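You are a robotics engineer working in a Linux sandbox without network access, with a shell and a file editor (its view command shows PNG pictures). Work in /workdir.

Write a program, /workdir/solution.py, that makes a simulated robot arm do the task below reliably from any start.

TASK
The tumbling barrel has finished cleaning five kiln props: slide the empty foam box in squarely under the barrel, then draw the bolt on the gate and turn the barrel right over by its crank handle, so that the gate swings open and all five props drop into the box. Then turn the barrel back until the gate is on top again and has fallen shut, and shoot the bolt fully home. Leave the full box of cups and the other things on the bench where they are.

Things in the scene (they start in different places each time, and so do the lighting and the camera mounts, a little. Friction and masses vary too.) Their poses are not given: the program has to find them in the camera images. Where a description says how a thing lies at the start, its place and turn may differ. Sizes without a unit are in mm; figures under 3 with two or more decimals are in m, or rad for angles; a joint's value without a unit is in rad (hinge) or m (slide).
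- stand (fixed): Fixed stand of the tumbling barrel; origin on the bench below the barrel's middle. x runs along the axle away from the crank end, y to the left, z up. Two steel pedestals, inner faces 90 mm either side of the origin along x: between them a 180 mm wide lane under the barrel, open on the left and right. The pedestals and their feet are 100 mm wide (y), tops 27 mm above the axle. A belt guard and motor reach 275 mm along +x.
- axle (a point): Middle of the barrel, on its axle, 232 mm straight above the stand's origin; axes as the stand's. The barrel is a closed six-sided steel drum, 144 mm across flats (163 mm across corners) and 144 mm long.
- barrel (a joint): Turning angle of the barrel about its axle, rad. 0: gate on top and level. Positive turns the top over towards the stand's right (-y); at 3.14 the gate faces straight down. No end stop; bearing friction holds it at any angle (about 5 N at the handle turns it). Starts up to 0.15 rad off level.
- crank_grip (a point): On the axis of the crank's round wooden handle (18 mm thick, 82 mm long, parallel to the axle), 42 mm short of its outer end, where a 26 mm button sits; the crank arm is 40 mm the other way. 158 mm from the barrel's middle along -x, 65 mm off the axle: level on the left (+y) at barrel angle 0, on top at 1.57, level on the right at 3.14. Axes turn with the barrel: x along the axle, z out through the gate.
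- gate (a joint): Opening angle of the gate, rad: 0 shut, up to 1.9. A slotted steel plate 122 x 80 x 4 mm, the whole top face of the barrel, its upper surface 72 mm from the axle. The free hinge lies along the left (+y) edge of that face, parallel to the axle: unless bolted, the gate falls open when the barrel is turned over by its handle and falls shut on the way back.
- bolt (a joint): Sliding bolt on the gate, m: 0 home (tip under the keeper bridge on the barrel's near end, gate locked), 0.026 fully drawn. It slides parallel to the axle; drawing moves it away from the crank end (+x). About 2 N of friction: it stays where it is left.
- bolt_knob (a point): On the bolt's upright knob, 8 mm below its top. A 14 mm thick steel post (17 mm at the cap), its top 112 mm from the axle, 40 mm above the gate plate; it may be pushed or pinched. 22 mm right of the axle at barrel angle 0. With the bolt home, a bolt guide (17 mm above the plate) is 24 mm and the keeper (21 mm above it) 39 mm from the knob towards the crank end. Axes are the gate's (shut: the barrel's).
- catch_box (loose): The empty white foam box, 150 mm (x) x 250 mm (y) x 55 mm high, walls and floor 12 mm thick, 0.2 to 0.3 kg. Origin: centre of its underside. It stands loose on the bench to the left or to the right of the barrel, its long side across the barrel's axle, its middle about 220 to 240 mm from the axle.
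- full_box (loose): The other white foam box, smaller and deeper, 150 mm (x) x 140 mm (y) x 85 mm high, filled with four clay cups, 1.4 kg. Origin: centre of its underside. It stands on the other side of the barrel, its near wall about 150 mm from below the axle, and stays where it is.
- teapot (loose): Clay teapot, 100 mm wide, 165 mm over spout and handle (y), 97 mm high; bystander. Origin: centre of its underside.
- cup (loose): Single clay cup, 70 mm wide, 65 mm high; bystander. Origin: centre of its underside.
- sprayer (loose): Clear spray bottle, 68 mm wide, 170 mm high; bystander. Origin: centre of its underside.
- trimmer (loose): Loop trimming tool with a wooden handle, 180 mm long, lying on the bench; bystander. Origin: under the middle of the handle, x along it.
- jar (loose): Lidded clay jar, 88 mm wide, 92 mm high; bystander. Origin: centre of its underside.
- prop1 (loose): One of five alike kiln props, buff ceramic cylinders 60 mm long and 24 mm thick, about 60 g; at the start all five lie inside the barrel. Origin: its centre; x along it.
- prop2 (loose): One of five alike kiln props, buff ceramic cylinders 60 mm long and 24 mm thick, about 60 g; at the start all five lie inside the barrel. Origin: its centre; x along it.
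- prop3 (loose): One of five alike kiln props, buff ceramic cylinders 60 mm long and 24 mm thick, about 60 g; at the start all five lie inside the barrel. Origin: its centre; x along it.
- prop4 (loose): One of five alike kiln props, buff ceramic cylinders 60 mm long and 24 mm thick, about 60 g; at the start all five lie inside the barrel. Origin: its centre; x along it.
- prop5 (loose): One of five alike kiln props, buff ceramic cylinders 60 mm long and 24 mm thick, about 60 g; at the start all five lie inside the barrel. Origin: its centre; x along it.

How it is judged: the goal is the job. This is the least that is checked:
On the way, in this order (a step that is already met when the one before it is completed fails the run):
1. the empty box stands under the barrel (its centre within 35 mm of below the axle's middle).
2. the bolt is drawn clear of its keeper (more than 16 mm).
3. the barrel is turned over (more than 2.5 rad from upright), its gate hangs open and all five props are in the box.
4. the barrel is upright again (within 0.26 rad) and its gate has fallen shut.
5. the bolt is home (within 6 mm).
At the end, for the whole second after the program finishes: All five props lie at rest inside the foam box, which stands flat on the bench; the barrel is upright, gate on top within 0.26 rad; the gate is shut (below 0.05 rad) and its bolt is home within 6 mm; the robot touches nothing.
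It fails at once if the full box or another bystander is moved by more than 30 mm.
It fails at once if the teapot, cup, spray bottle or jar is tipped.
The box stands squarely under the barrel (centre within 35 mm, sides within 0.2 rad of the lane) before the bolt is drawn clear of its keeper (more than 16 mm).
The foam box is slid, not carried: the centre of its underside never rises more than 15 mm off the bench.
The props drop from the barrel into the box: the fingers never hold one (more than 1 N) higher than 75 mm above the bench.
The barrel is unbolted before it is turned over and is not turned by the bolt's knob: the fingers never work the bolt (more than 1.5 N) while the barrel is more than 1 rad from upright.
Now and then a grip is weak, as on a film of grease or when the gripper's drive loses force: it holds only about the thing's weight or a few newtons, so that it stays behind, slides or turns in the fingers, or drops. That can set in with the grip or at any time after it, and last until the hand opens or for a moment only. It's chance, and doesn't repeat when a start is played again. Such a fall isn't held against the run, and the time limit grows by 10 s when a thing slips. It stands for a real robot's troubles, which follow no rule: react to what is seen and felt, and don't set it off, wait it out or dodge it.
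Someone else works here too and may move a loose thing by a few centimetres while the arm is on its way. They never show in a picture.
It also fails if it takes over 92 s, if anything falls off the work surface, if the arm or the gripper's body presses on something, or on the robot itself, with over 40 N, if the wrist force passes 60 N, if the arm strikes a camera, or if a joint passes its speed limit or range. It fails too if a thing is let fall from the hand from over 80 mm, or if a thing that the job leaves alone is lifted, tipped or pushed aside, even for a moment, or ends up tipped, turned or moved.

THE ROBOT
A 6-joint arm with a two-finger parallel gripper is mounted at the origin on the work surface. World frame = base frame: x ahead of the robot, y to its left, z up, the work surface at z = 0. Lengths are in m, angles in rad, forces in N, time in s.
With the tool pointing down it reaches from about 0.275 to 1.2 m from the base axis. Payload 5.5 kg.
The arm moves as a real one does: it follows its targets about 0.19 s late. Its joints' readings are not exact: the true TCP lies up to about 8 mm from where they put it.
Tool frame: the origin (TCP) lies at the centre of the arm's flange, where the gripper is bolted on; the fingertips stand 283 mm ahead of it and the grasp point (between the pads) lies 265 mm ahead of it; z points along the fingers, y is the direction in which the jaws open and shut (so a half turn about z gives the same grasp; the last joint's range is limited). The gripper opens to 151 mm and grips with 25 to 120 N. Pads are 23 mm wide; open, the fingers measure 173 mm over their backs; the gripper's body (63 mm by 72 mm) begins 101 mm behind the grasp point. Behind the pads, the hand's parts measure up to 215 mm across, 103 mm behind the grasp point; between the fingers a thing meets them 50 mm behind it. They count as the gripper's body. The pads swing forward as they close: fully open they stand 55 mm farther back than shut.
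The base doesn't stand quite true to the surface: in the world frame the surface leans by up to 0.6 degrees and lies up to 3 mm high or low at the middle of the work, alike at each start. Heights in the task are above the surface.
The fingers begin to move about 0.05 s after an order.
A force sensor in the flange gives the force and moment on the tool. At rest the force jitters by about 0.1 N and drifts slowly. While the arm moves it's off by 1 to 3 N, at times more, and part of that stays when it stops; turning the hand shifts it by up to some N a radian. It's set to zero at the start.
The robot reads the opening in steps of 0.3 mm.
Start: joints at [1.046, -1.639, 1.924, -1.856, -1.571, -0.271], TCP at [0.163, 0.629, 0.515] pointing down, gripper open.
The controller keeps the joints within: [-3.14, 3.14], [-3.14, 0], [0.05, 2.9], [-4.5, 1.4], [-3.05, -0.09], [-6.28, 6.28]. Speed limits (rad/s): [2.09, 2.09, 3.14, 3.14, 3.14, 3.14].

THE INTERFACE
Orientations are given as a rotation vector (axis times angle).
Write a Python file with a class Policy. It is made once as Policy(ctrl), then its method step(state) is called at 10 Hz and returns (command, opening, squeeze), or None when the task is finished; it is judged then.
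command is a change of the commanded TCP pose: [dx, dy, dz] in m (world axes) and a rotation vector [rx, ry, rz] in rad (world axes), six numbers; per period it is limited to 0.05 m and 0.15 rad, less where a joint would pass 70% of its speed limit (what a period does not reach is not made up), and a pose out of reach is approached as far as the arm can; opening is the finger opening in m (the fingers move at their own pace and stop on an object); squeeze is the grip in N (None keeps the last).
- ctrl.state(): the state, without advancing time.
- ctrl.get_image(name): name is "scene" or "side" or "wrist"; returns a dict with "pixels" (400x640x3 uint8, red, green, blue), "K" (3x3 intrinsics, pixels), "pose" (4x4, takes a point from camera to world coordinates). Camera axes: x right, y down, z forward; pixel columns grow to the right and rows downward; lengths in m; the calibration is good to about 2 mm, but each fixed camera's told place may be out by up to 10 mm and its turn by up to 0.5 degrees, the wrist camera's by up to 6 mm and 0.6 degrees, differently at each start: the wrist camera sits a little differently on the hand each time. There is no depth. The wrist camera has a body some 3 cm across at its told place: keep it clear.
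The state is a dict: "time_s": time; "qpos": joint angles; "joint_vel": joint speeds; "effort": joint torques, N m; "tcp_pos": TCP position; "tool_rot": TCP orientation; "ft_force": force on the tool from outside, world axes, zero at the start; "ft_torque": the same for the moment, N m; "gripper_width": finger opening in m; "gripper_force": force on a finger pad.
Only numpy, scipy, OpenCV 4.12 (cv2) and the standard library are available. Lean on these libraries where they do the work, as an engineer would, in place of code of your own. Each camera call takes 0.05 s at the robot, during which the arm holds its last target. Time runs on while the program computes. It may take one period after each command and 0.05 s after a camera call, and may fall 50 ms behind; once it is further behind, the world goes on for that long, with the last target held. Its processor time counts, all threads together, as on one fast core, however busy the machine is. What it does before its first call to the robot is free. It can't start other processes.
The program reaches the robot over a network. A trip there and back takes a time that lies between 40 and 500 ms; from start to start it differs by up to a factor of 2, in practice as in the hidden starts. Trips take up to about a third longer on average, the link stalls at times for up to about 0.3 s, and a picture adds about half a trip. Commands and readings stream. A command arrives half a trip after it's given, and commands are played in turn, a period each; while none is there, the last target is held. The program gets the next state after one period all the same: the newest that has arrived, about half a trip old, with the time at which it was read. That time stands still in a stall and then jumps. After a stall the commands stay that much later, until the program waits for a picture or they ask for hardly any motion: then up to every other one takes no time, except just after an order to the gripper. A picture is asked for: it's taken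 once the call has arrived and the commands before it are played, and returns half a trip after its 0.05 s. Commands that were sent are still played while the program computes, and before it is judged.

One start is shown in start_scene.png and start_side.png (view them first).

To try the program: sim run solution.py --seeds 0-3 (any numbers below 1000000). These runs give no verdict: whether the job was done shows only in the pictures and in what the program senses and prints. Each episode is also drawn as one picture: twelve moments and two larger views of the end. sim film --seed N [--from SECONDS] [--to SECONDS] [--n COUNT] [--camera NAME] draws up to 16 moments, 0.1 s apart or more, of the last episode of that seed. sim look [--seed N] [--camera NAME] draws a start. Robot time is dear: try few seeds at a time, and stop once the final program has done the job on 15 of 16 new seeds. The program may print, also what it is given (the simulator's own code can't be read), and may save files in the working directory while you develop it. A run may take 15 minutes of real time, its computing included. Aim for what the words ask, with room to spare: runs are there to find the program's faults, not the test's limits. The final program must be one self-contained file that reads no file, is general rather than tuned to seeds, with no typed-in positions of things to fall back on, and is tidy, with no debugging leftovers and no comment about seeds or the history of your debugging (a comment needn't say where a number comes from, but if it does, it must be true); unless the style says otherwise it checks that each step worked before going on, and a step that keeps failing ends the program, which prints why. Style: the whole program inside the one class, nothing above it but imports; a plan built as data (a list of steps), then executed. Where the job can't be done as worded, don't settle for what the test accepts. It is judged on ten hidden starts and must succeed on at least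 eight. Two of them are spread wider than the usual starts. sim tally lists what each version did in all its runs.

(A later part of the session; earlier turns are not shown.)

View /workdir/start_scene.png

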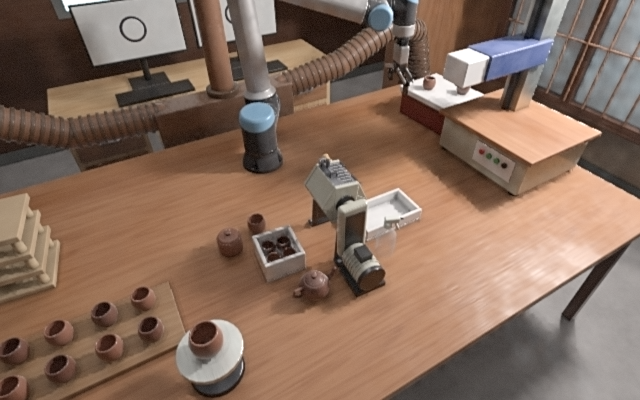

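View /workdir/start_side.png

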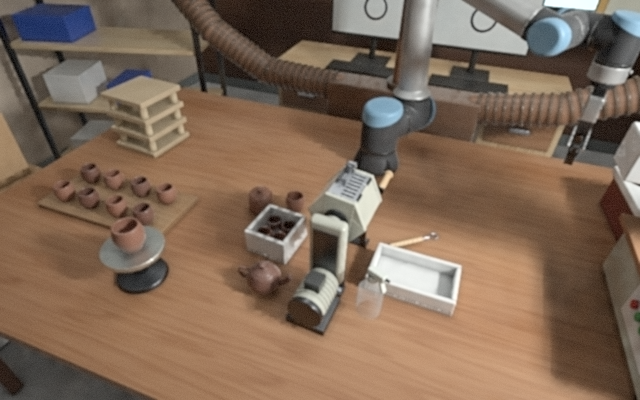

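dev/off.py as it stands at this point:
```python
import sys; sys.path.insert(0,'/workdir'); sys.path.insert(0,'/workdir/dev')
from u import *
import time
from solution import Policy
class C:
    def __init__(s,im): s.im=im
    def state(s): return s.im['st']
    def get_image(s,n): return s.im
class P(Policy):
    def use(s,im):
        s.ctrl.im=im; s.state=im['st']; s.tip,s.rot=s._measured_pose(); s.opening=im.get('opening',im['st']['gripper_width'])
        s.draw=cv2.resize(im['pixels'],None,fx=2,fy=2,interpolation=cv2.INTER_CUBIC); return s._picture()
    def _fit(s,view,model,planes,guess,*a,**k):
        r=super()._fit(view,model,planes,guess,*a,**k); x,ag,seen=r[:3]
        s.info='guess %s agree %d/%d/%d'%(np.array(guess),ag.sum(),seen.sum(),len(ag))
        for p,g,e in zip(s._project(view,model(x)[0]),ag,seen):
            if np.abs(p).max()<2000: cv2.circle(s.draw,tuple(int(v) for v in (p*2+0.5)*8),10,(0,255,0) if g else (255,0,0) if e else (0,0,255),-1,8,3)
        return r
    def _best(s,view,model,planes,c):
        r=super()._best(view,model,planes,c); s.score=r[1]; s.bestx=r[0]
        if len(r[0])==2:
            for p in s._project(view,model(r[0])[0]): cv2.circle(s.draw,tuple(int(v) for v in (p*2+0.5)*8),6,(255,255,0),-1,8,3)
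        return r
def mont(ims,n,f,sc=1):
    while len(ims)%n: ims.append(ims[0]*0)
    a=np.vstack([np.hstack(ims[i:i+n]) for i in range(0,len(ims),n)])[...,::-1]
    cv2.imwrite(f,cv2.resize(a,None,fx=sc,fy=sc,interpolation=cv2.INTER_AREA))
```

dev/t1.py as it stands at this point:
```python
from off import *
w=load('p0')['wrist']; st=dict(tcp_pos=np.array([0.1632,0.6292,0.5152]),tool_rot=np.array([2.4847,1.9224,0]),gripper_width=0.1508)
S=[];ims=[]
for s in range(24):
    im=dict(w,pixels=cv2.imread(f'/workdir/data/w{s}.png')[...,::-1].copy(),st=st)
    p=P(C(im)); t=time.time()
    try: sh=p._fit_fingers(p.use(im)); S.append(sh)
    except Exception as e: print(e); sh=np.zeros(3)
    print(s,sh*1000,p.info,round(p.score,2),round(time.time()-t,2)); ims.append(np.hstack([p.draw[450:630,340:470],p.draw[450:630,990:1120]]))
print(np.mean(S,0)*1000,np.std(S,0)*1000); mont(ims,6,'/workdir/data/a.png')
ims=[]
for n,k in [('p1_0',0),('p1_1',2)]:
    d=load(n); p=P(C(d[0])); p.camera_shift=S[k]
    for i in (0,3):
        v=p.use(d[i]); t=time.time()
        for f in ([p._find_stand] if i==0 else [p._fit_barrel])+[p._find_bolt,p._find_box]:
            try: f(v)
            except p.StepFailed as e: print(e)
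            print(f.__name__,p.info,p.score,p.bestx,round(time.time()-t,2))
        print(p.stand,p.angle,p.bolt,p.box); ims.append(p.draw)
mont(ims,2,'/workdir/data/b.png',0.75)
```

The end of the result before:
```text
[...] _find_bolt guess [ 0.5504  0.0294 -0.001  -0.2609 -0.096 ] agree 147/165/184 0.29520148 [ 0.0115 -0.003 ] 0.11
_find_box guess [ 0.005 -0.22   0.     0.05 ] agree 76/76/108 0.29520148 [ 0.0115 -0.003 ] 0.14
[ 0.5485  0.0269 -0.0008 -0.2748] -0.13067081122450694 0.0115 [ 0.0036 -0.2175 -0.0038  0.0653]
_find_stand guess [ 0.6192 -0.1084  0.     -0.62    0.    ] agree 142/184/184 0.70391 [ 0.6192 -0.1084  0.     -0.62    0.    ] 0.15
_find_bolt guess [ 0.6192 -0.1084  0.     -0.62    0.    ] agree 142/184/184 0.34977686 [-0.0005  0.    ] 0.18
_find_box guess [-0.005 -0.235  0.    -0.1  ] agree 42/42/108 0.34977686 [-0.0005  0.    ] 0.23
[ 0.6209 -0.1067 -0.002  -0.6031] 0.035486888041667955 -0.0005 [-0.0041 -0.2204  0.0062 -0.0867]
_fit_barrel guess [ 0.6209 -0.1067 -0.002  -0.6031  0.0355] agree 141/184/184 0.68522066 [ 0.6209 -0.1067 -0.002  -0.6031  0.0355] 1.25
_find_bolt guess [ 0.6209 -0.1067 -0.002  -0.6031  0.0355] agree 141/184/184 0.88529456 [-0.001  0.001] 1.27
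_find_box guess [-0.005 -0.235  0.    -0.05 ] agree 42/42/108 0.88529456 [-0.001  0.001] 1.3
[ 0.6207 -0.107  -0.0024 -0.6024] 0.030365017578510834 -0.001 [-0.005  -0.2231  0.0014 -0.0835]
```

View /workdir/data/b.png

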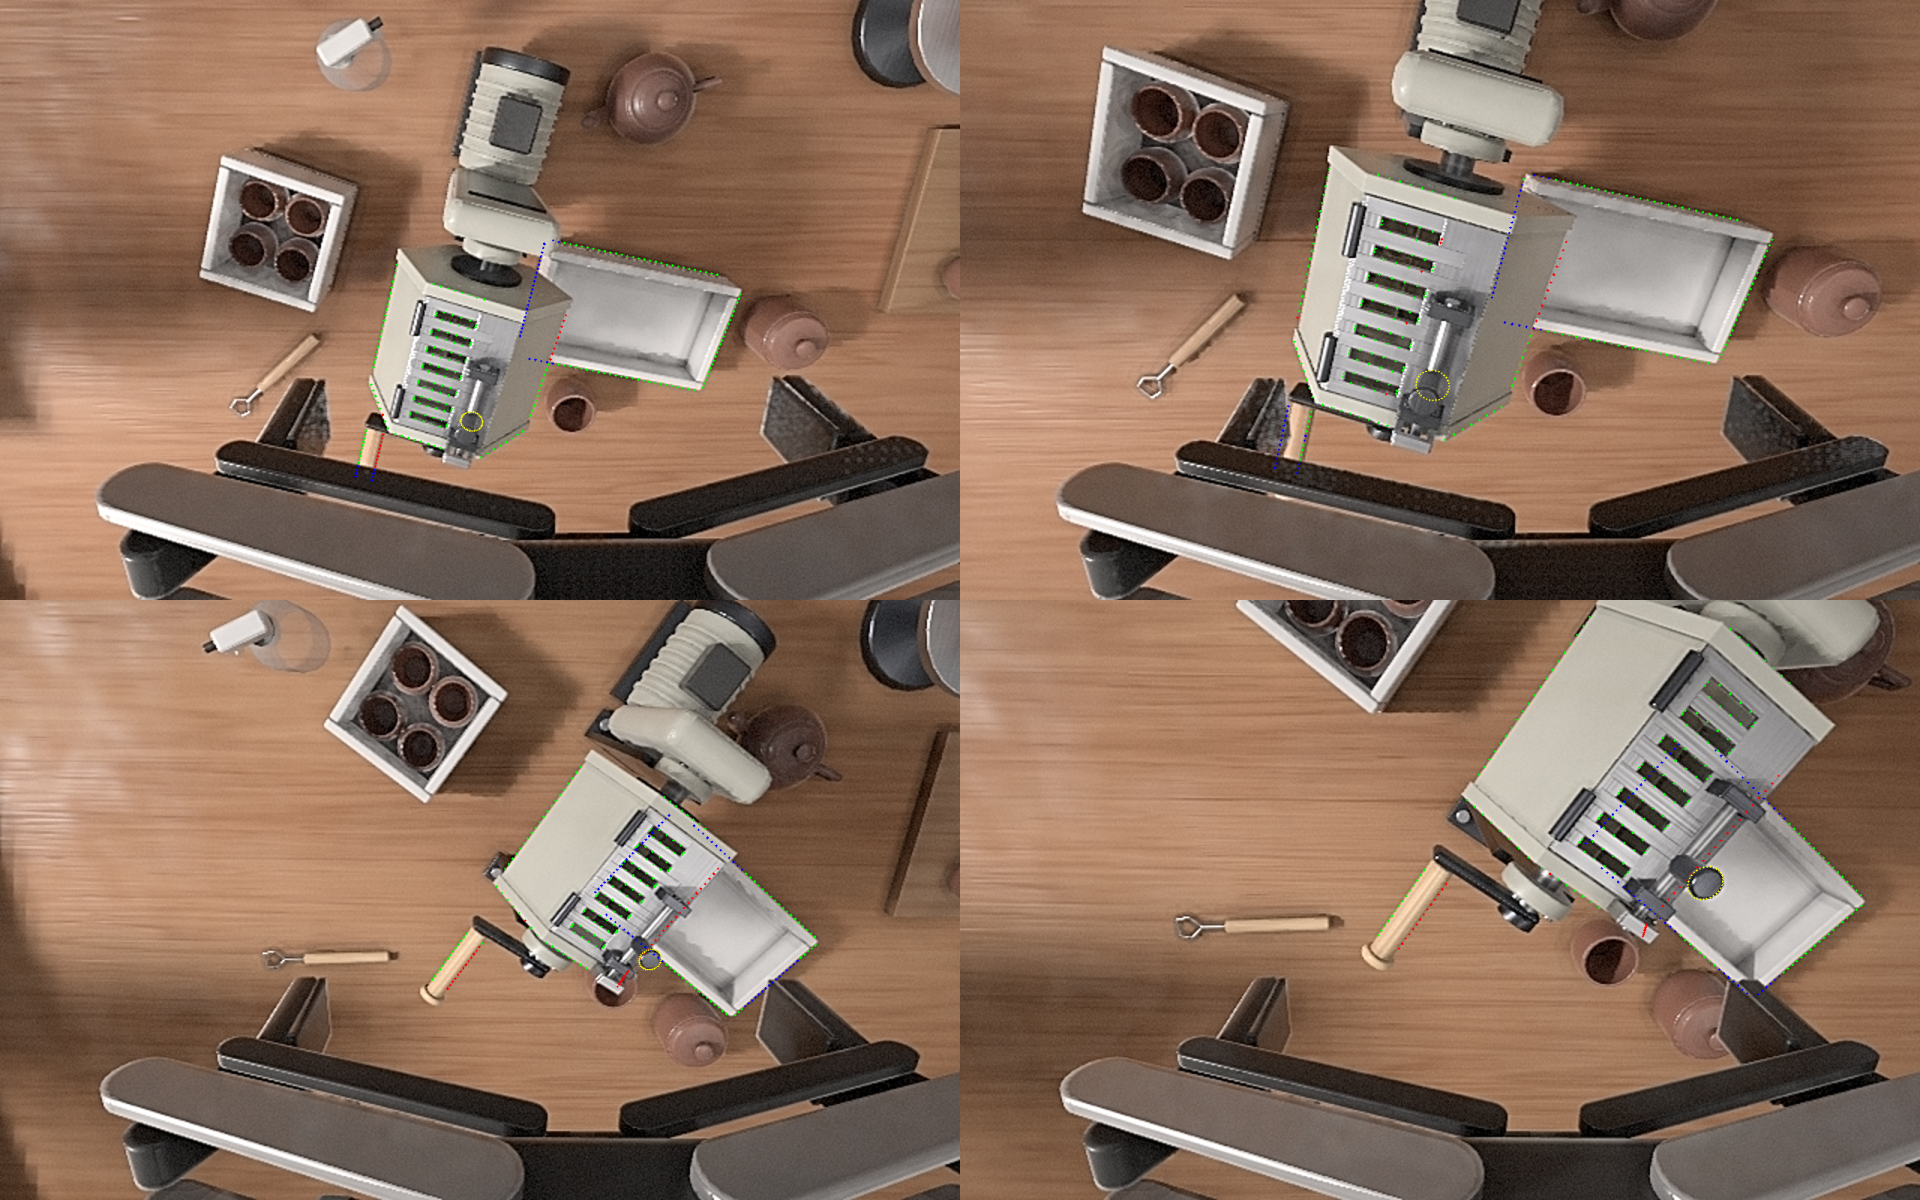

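```bash
cd /workdir; cat > dev/tail.py <<'E'

import pickle, glob, os
Base = Policy
class Policy(Base):
    def __init__(s, ctrl):
        np.set_printoptions(precision=4, suppress=True, linewidth=200)
        s.log=[]; s.ims=[]; s.tag=''
        class W:
            def state(_): return ctrl.state()
            def get_image(_, n):
                im=ctrl.get_image(n); s.ims.append(dict(im, name=n, st=ctrl.state(), opening=s.opening, tag=s.tag, stand=s.stand, angle=s.angle, box=None if s.box is None else s.box.copy(), shift=s.camera_shift)); return im
        Base.__init__(s, W())
    def step(s, st):
        try: r=Base.step(s, st)
        except Exception:
            s.dump(); raise
        s.log.append(dict(st, tip=s.tip.copy(), rot=s.rot.as_rotvec(), opening=s.opening, tag=s.tag, stand=s.stand))
        if r is None or 90.5<st['time_s']<90.8: s.dump()
        return r
    def dump(s):
        if not hasattr(s,'fn'): s.fn='/workdir/data/r_%d_%04d.pkl'%(len(glob.glob('/workdir/data/r_*')), int(abs(s.camera_shift[0])*1e6)%10000); print(s.fn)
        pickle.dump(dict(log=s.log, ims=s.ims), open(s.fn,'wb'))
def _g(n):
    f=getattr(Base,n)
    def w(s,*a,**k):
        s.tag=n
        if VERBOSE: print('%.1f'%s.state['time_s'], n, a if n in('_crank','_work_bolt') else '')
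        return (yield from f(s,*a,**k))
    setattr(Policy,n,w)
for n in '_survey _slide_box _check_box _work_bolt _look_at_barrel _take_handle _crank _feel_handle _release_handle _check_props'.split(): _g(n)
def _f(n,show):
    f=getattr(Base,n)
    def w(s,*a,**k):
        r=f(s,*a,**k); print('   %.1f'%s.state['time_s'],n,show(s,r)); return r
    if hasattr(Base,n): setattr(Policy,n,w)
_f('_find_bolt',lambda s,r:(s.stand,round(float(s.angle),3),round(float(s.bolt),4))); _f('_find_box',lambda s,r:s.box)
if hasattr(Base,'_count_props'): _f('_count_props',lambda s,r:r)
E
cat > dev/go.sh <<'E'
cd /workdir; (cat solution.py; echo; echo "VERBOSE=${2:-1}"; cat dev/tail.py) > dev/logged.py; sim run dev/logged.py --seeds $1
E
bash dev/go.sh 1
```

```text
seed 1: ran (62.77 s, 1.91 s of it while the program computed)
  peaks (forces smoothed over 0.04 s; joint_speed as a share of its limit): {'wrist_N': 24.35, 'joint_speed': 0.35}
  printed:
    0.2 _survey 
       3.9 _find_box [ 0.0014 -0.2346 -0.0012 -0.0131]
    3.9 _look_at_barrel 
       5.6 _find_bolt (array([ 0.6433,  0.1208, -0.0019,  0.008 ]), 0.082, -0.002)
    5.6 _slide_box 
       9.0 _find_box [ 0.0034 -0.2357  0.0001 -0.0143]
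       12.6 _find_box [-0.0002 -0.1955 -0.0004  0.0043]
    19.0 _check_box 
       20.8 _find_box [0. 0. 0. 0.]
    20.8 _work_bolt (0.024999999999999998,)
    20.8 _look_at_barrel 
       23.6 _find_bolt (array([ 0.6433,  0.1207, -0.0018,  0.0078]), 0.081, 0.0)
    28.7 _look_at_barrel 
       29.8 _find_bolt (array([ 0.6432,  0.1208, -0.0021,  0.0079]), 0.072, 0.0245)
    29.8 _take_handle 
    33.9 _feel_handle 
    34.7 _crank (1.9, 0.8)
    37.4 _crank (3.291592653589793, 0.45)
    40.9 _crank (2.891592653589793, 0.6)
    42.0 _crank (3.141592653589793, 0.6)
    42.9 _feel_handle 
    43.7 _crank (0.0, 0.75)
    48.3 _feel_handle 
    49.1 _release_handle 
    50.2 _check_props 
       51.8 _find_box [-0.002   0.0655 -0.0036  0.0033]
    51.8 _work_bolt (-0.0005,)
    51.8 _look_at_barrel 
       54.7 _find_bolt (array([ 0.6433,  0.1208, -0.0021,  0.0088]), 0.015, 0.0245)
    60.1 _look_at_barrel 
       61.1 _find_bolt (array([ 0.6433,  0.1208, -0.0022,  0.0089]), 0.009, 0.0)
    Done: the props are in the box and the barrel is shut and bolted.
    /workdir/data/r_0_2433.pkl
seed 1 drawn, picture: /workdir/pics/film_4_1.png
1 run
```

```bash
cd /workdir; cat > dev/show.py <<'E'
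from off import *
import glob
f=glob.glob(f'/workdir/data/r_{sys.argv[1]}_*')[0]; d=pickle.load(open(f,'rb'))
mont([i['pixels'] for i in d['ims'][1:]],3,'/workdir/data/a.png')
L=d['log']; t=np.array([l['time_s'] for l in L]); S=L[-1]['stand']
F=R.from_rotvec([0,0,-S[3]]).apply([l['ft_force'] for l in L])
img=np.full((700,1900,3),255,np.uint8); X=lambda t:(t*1900/max(70,L[-1]['time_s'])).astype(int)
for k in range(-30,31,10): cv2.line(img,(0,250-k*7),(1900,250-k*7),(200,200,200)); cv2.putText(img,str(k),(0,250-k*7),0,0.4,(0,0,0))
for k in np.arange(0,92,5.): x=int(X(np.array(k))); cv2.line(img,(x,0),(x,700),(200,200,200)); cv2.putText(img,str(int(k)),(x,12),0,0.4,(0,0,0))
for j,c in enumerate([(0,0,255),(0,160,0),(255,0,0)]): cv2.polylines(img,[np.c_[X(t),(250-F[:,j]*7).astype(int)]],0,c)
for k,sc,c in [('gripper_width',4000,(0,0,0)),('gripper_force',4,(255,0,255)),('opening',4000,(0,180,180))]: cv2.polylines(img,[np.c_[X(t),(690-np.array([l[k] for l in L])*sc).astype(int)]],0,c)
cv2.imwrite('/workdir/data/b.png',img)
E
cd dev; python3 show.py 0
```

View /workdir/pics/film_4_1.png

View /workdir/data/a.png

View /workdir/data/b.png

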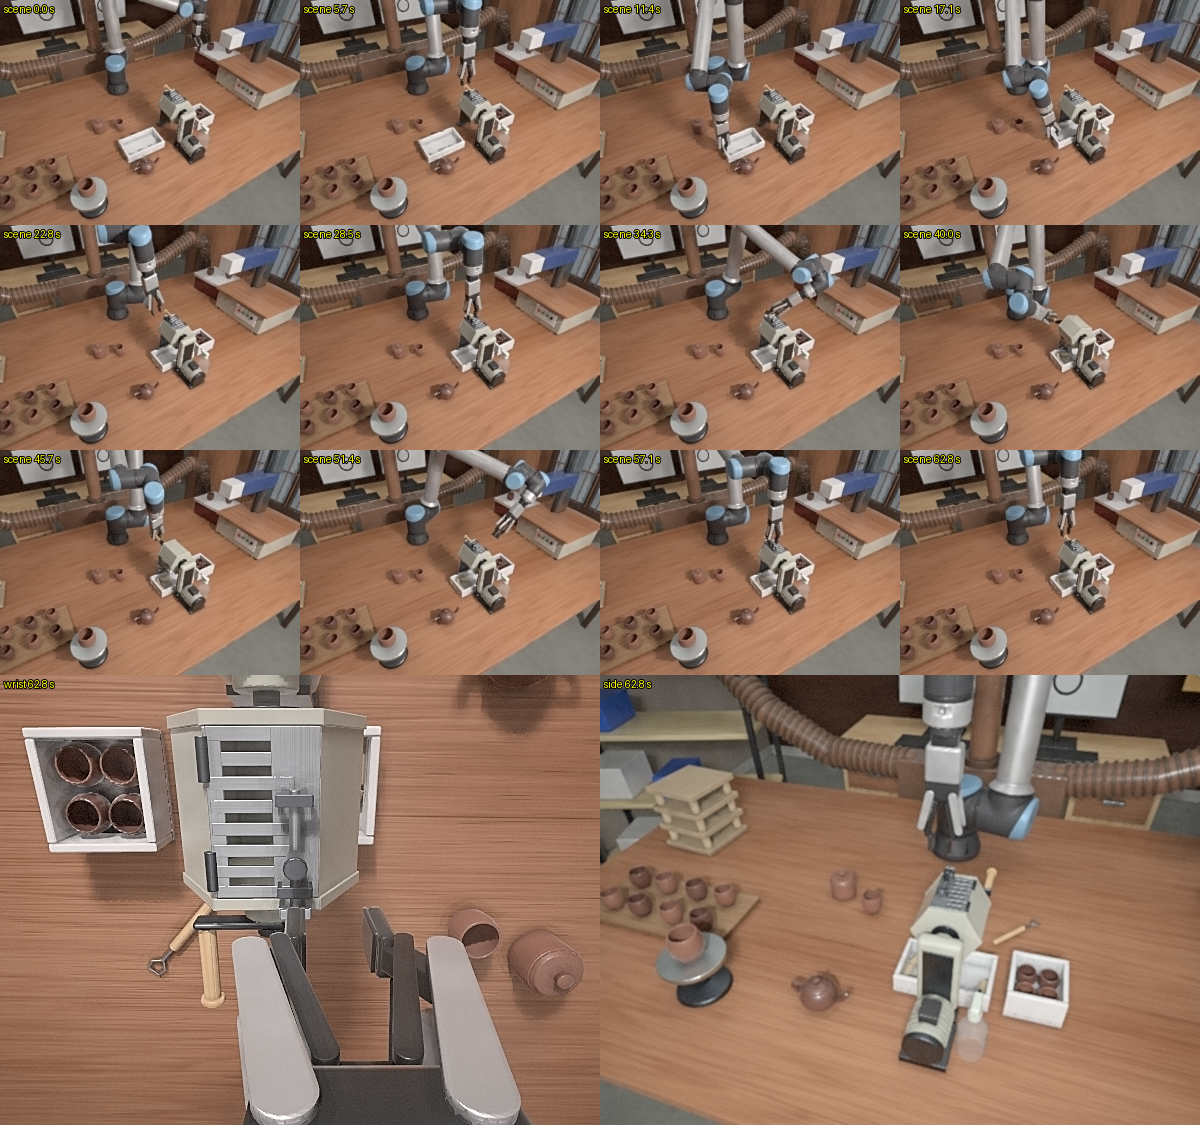

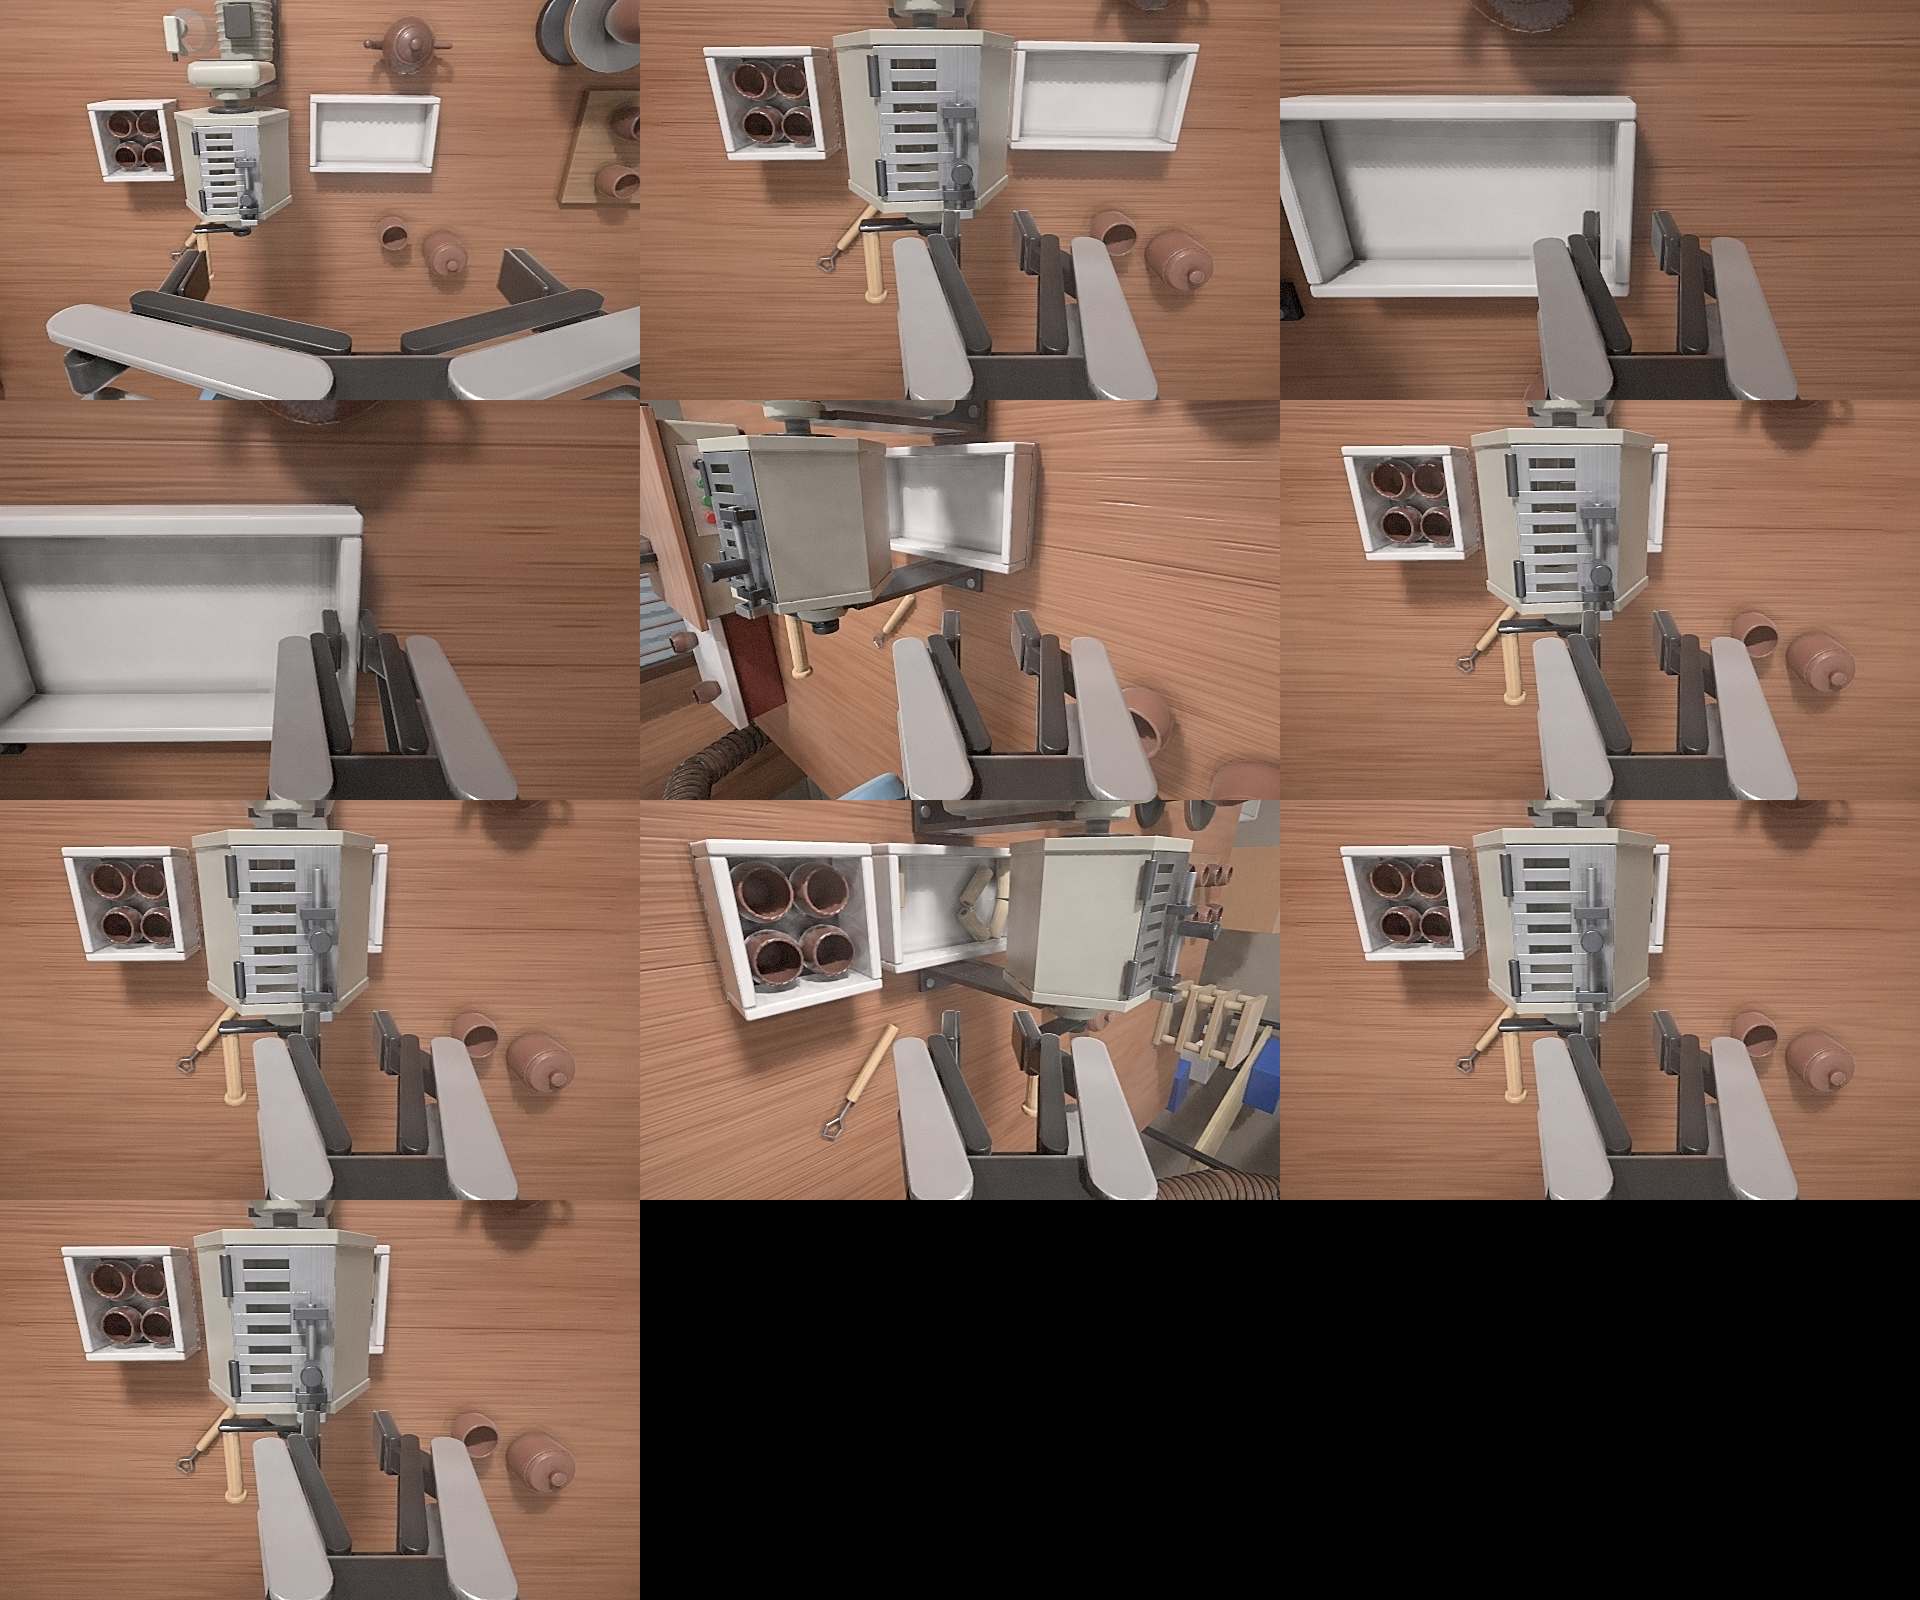

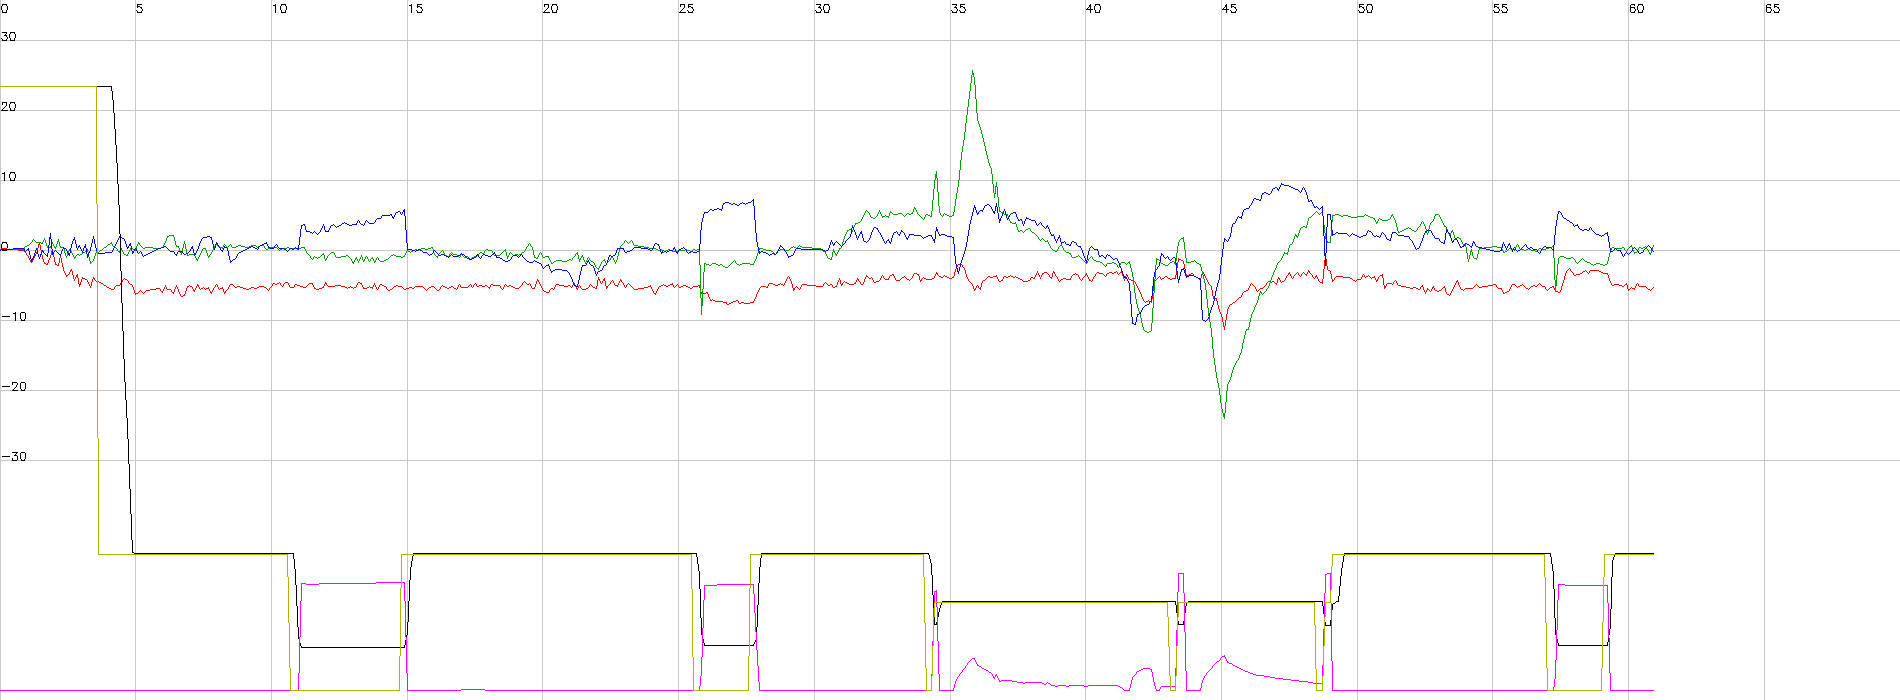

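```bash
cd /workdir; sim film --seed 1 --from 37.5 --to 41.5 --n 12 --camera scene; cd dev; python3 - <<'E'
from off import *
import glob
d=pickle.load(open(glob.glob('/workdir/data/r_0_*')[0],'rb'))
im=d['ims'][8]; p=P(C(im)); v=p.use(im)
f=lambda a:cv2.resize(a[20:190,220:400],None,fx=4,fy=4,interpolation=cv2.INTER_CUBIC)
w=np.uint8(np.clip(v['planes'][1]*255,0,255)); 
g=lambda i:cv2.resize(d['ims'][i]['pixels'][90:210,270:390],None,fx=6,fy=6,interpolation=cv2.INTER_CUBIC)[:680]
mont([f(im['pixels']),f(cv2.applyColorMap(w,cv2.COLORMAP_JET)[...,::-1]),g(6),g(7)],2,'/workdir/data/a.png')
E
```

View /workdir/data/a.png

```text
picture: /workdir/pics/part_0_1.png
```

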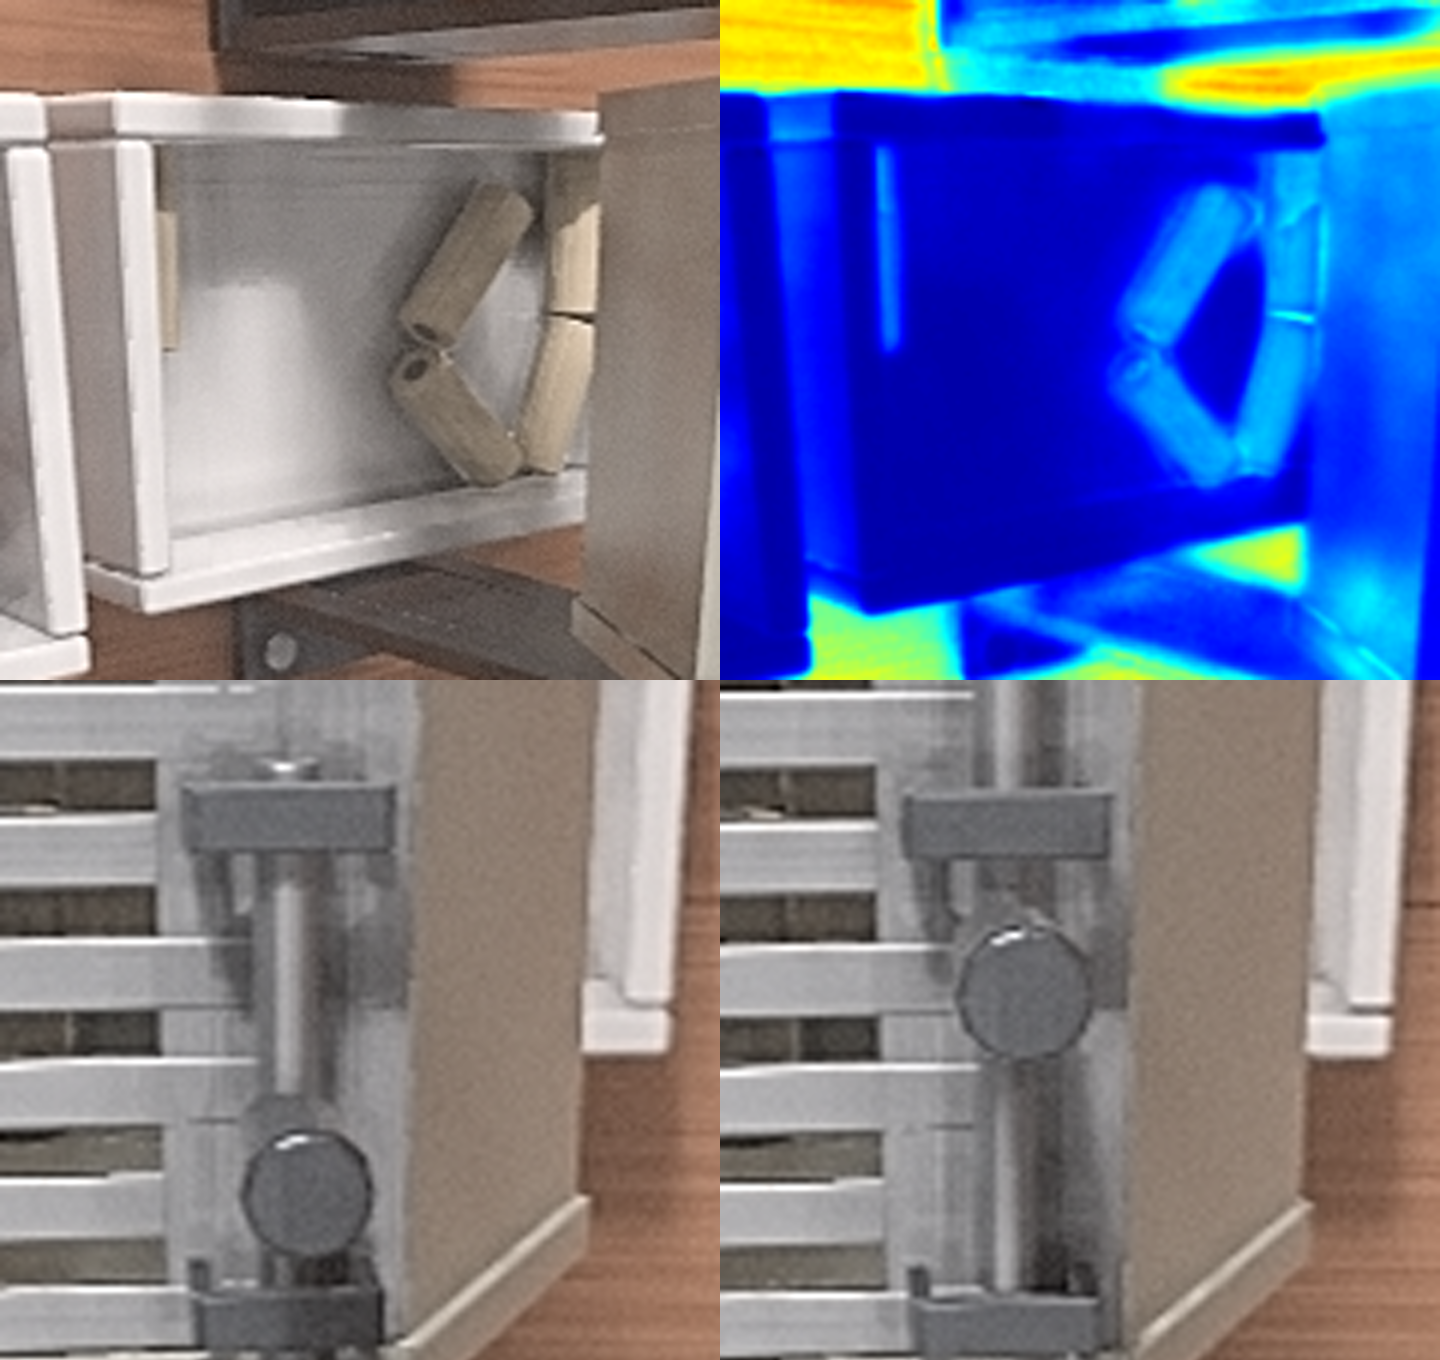

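View /workdir/pics/part_0_1.png

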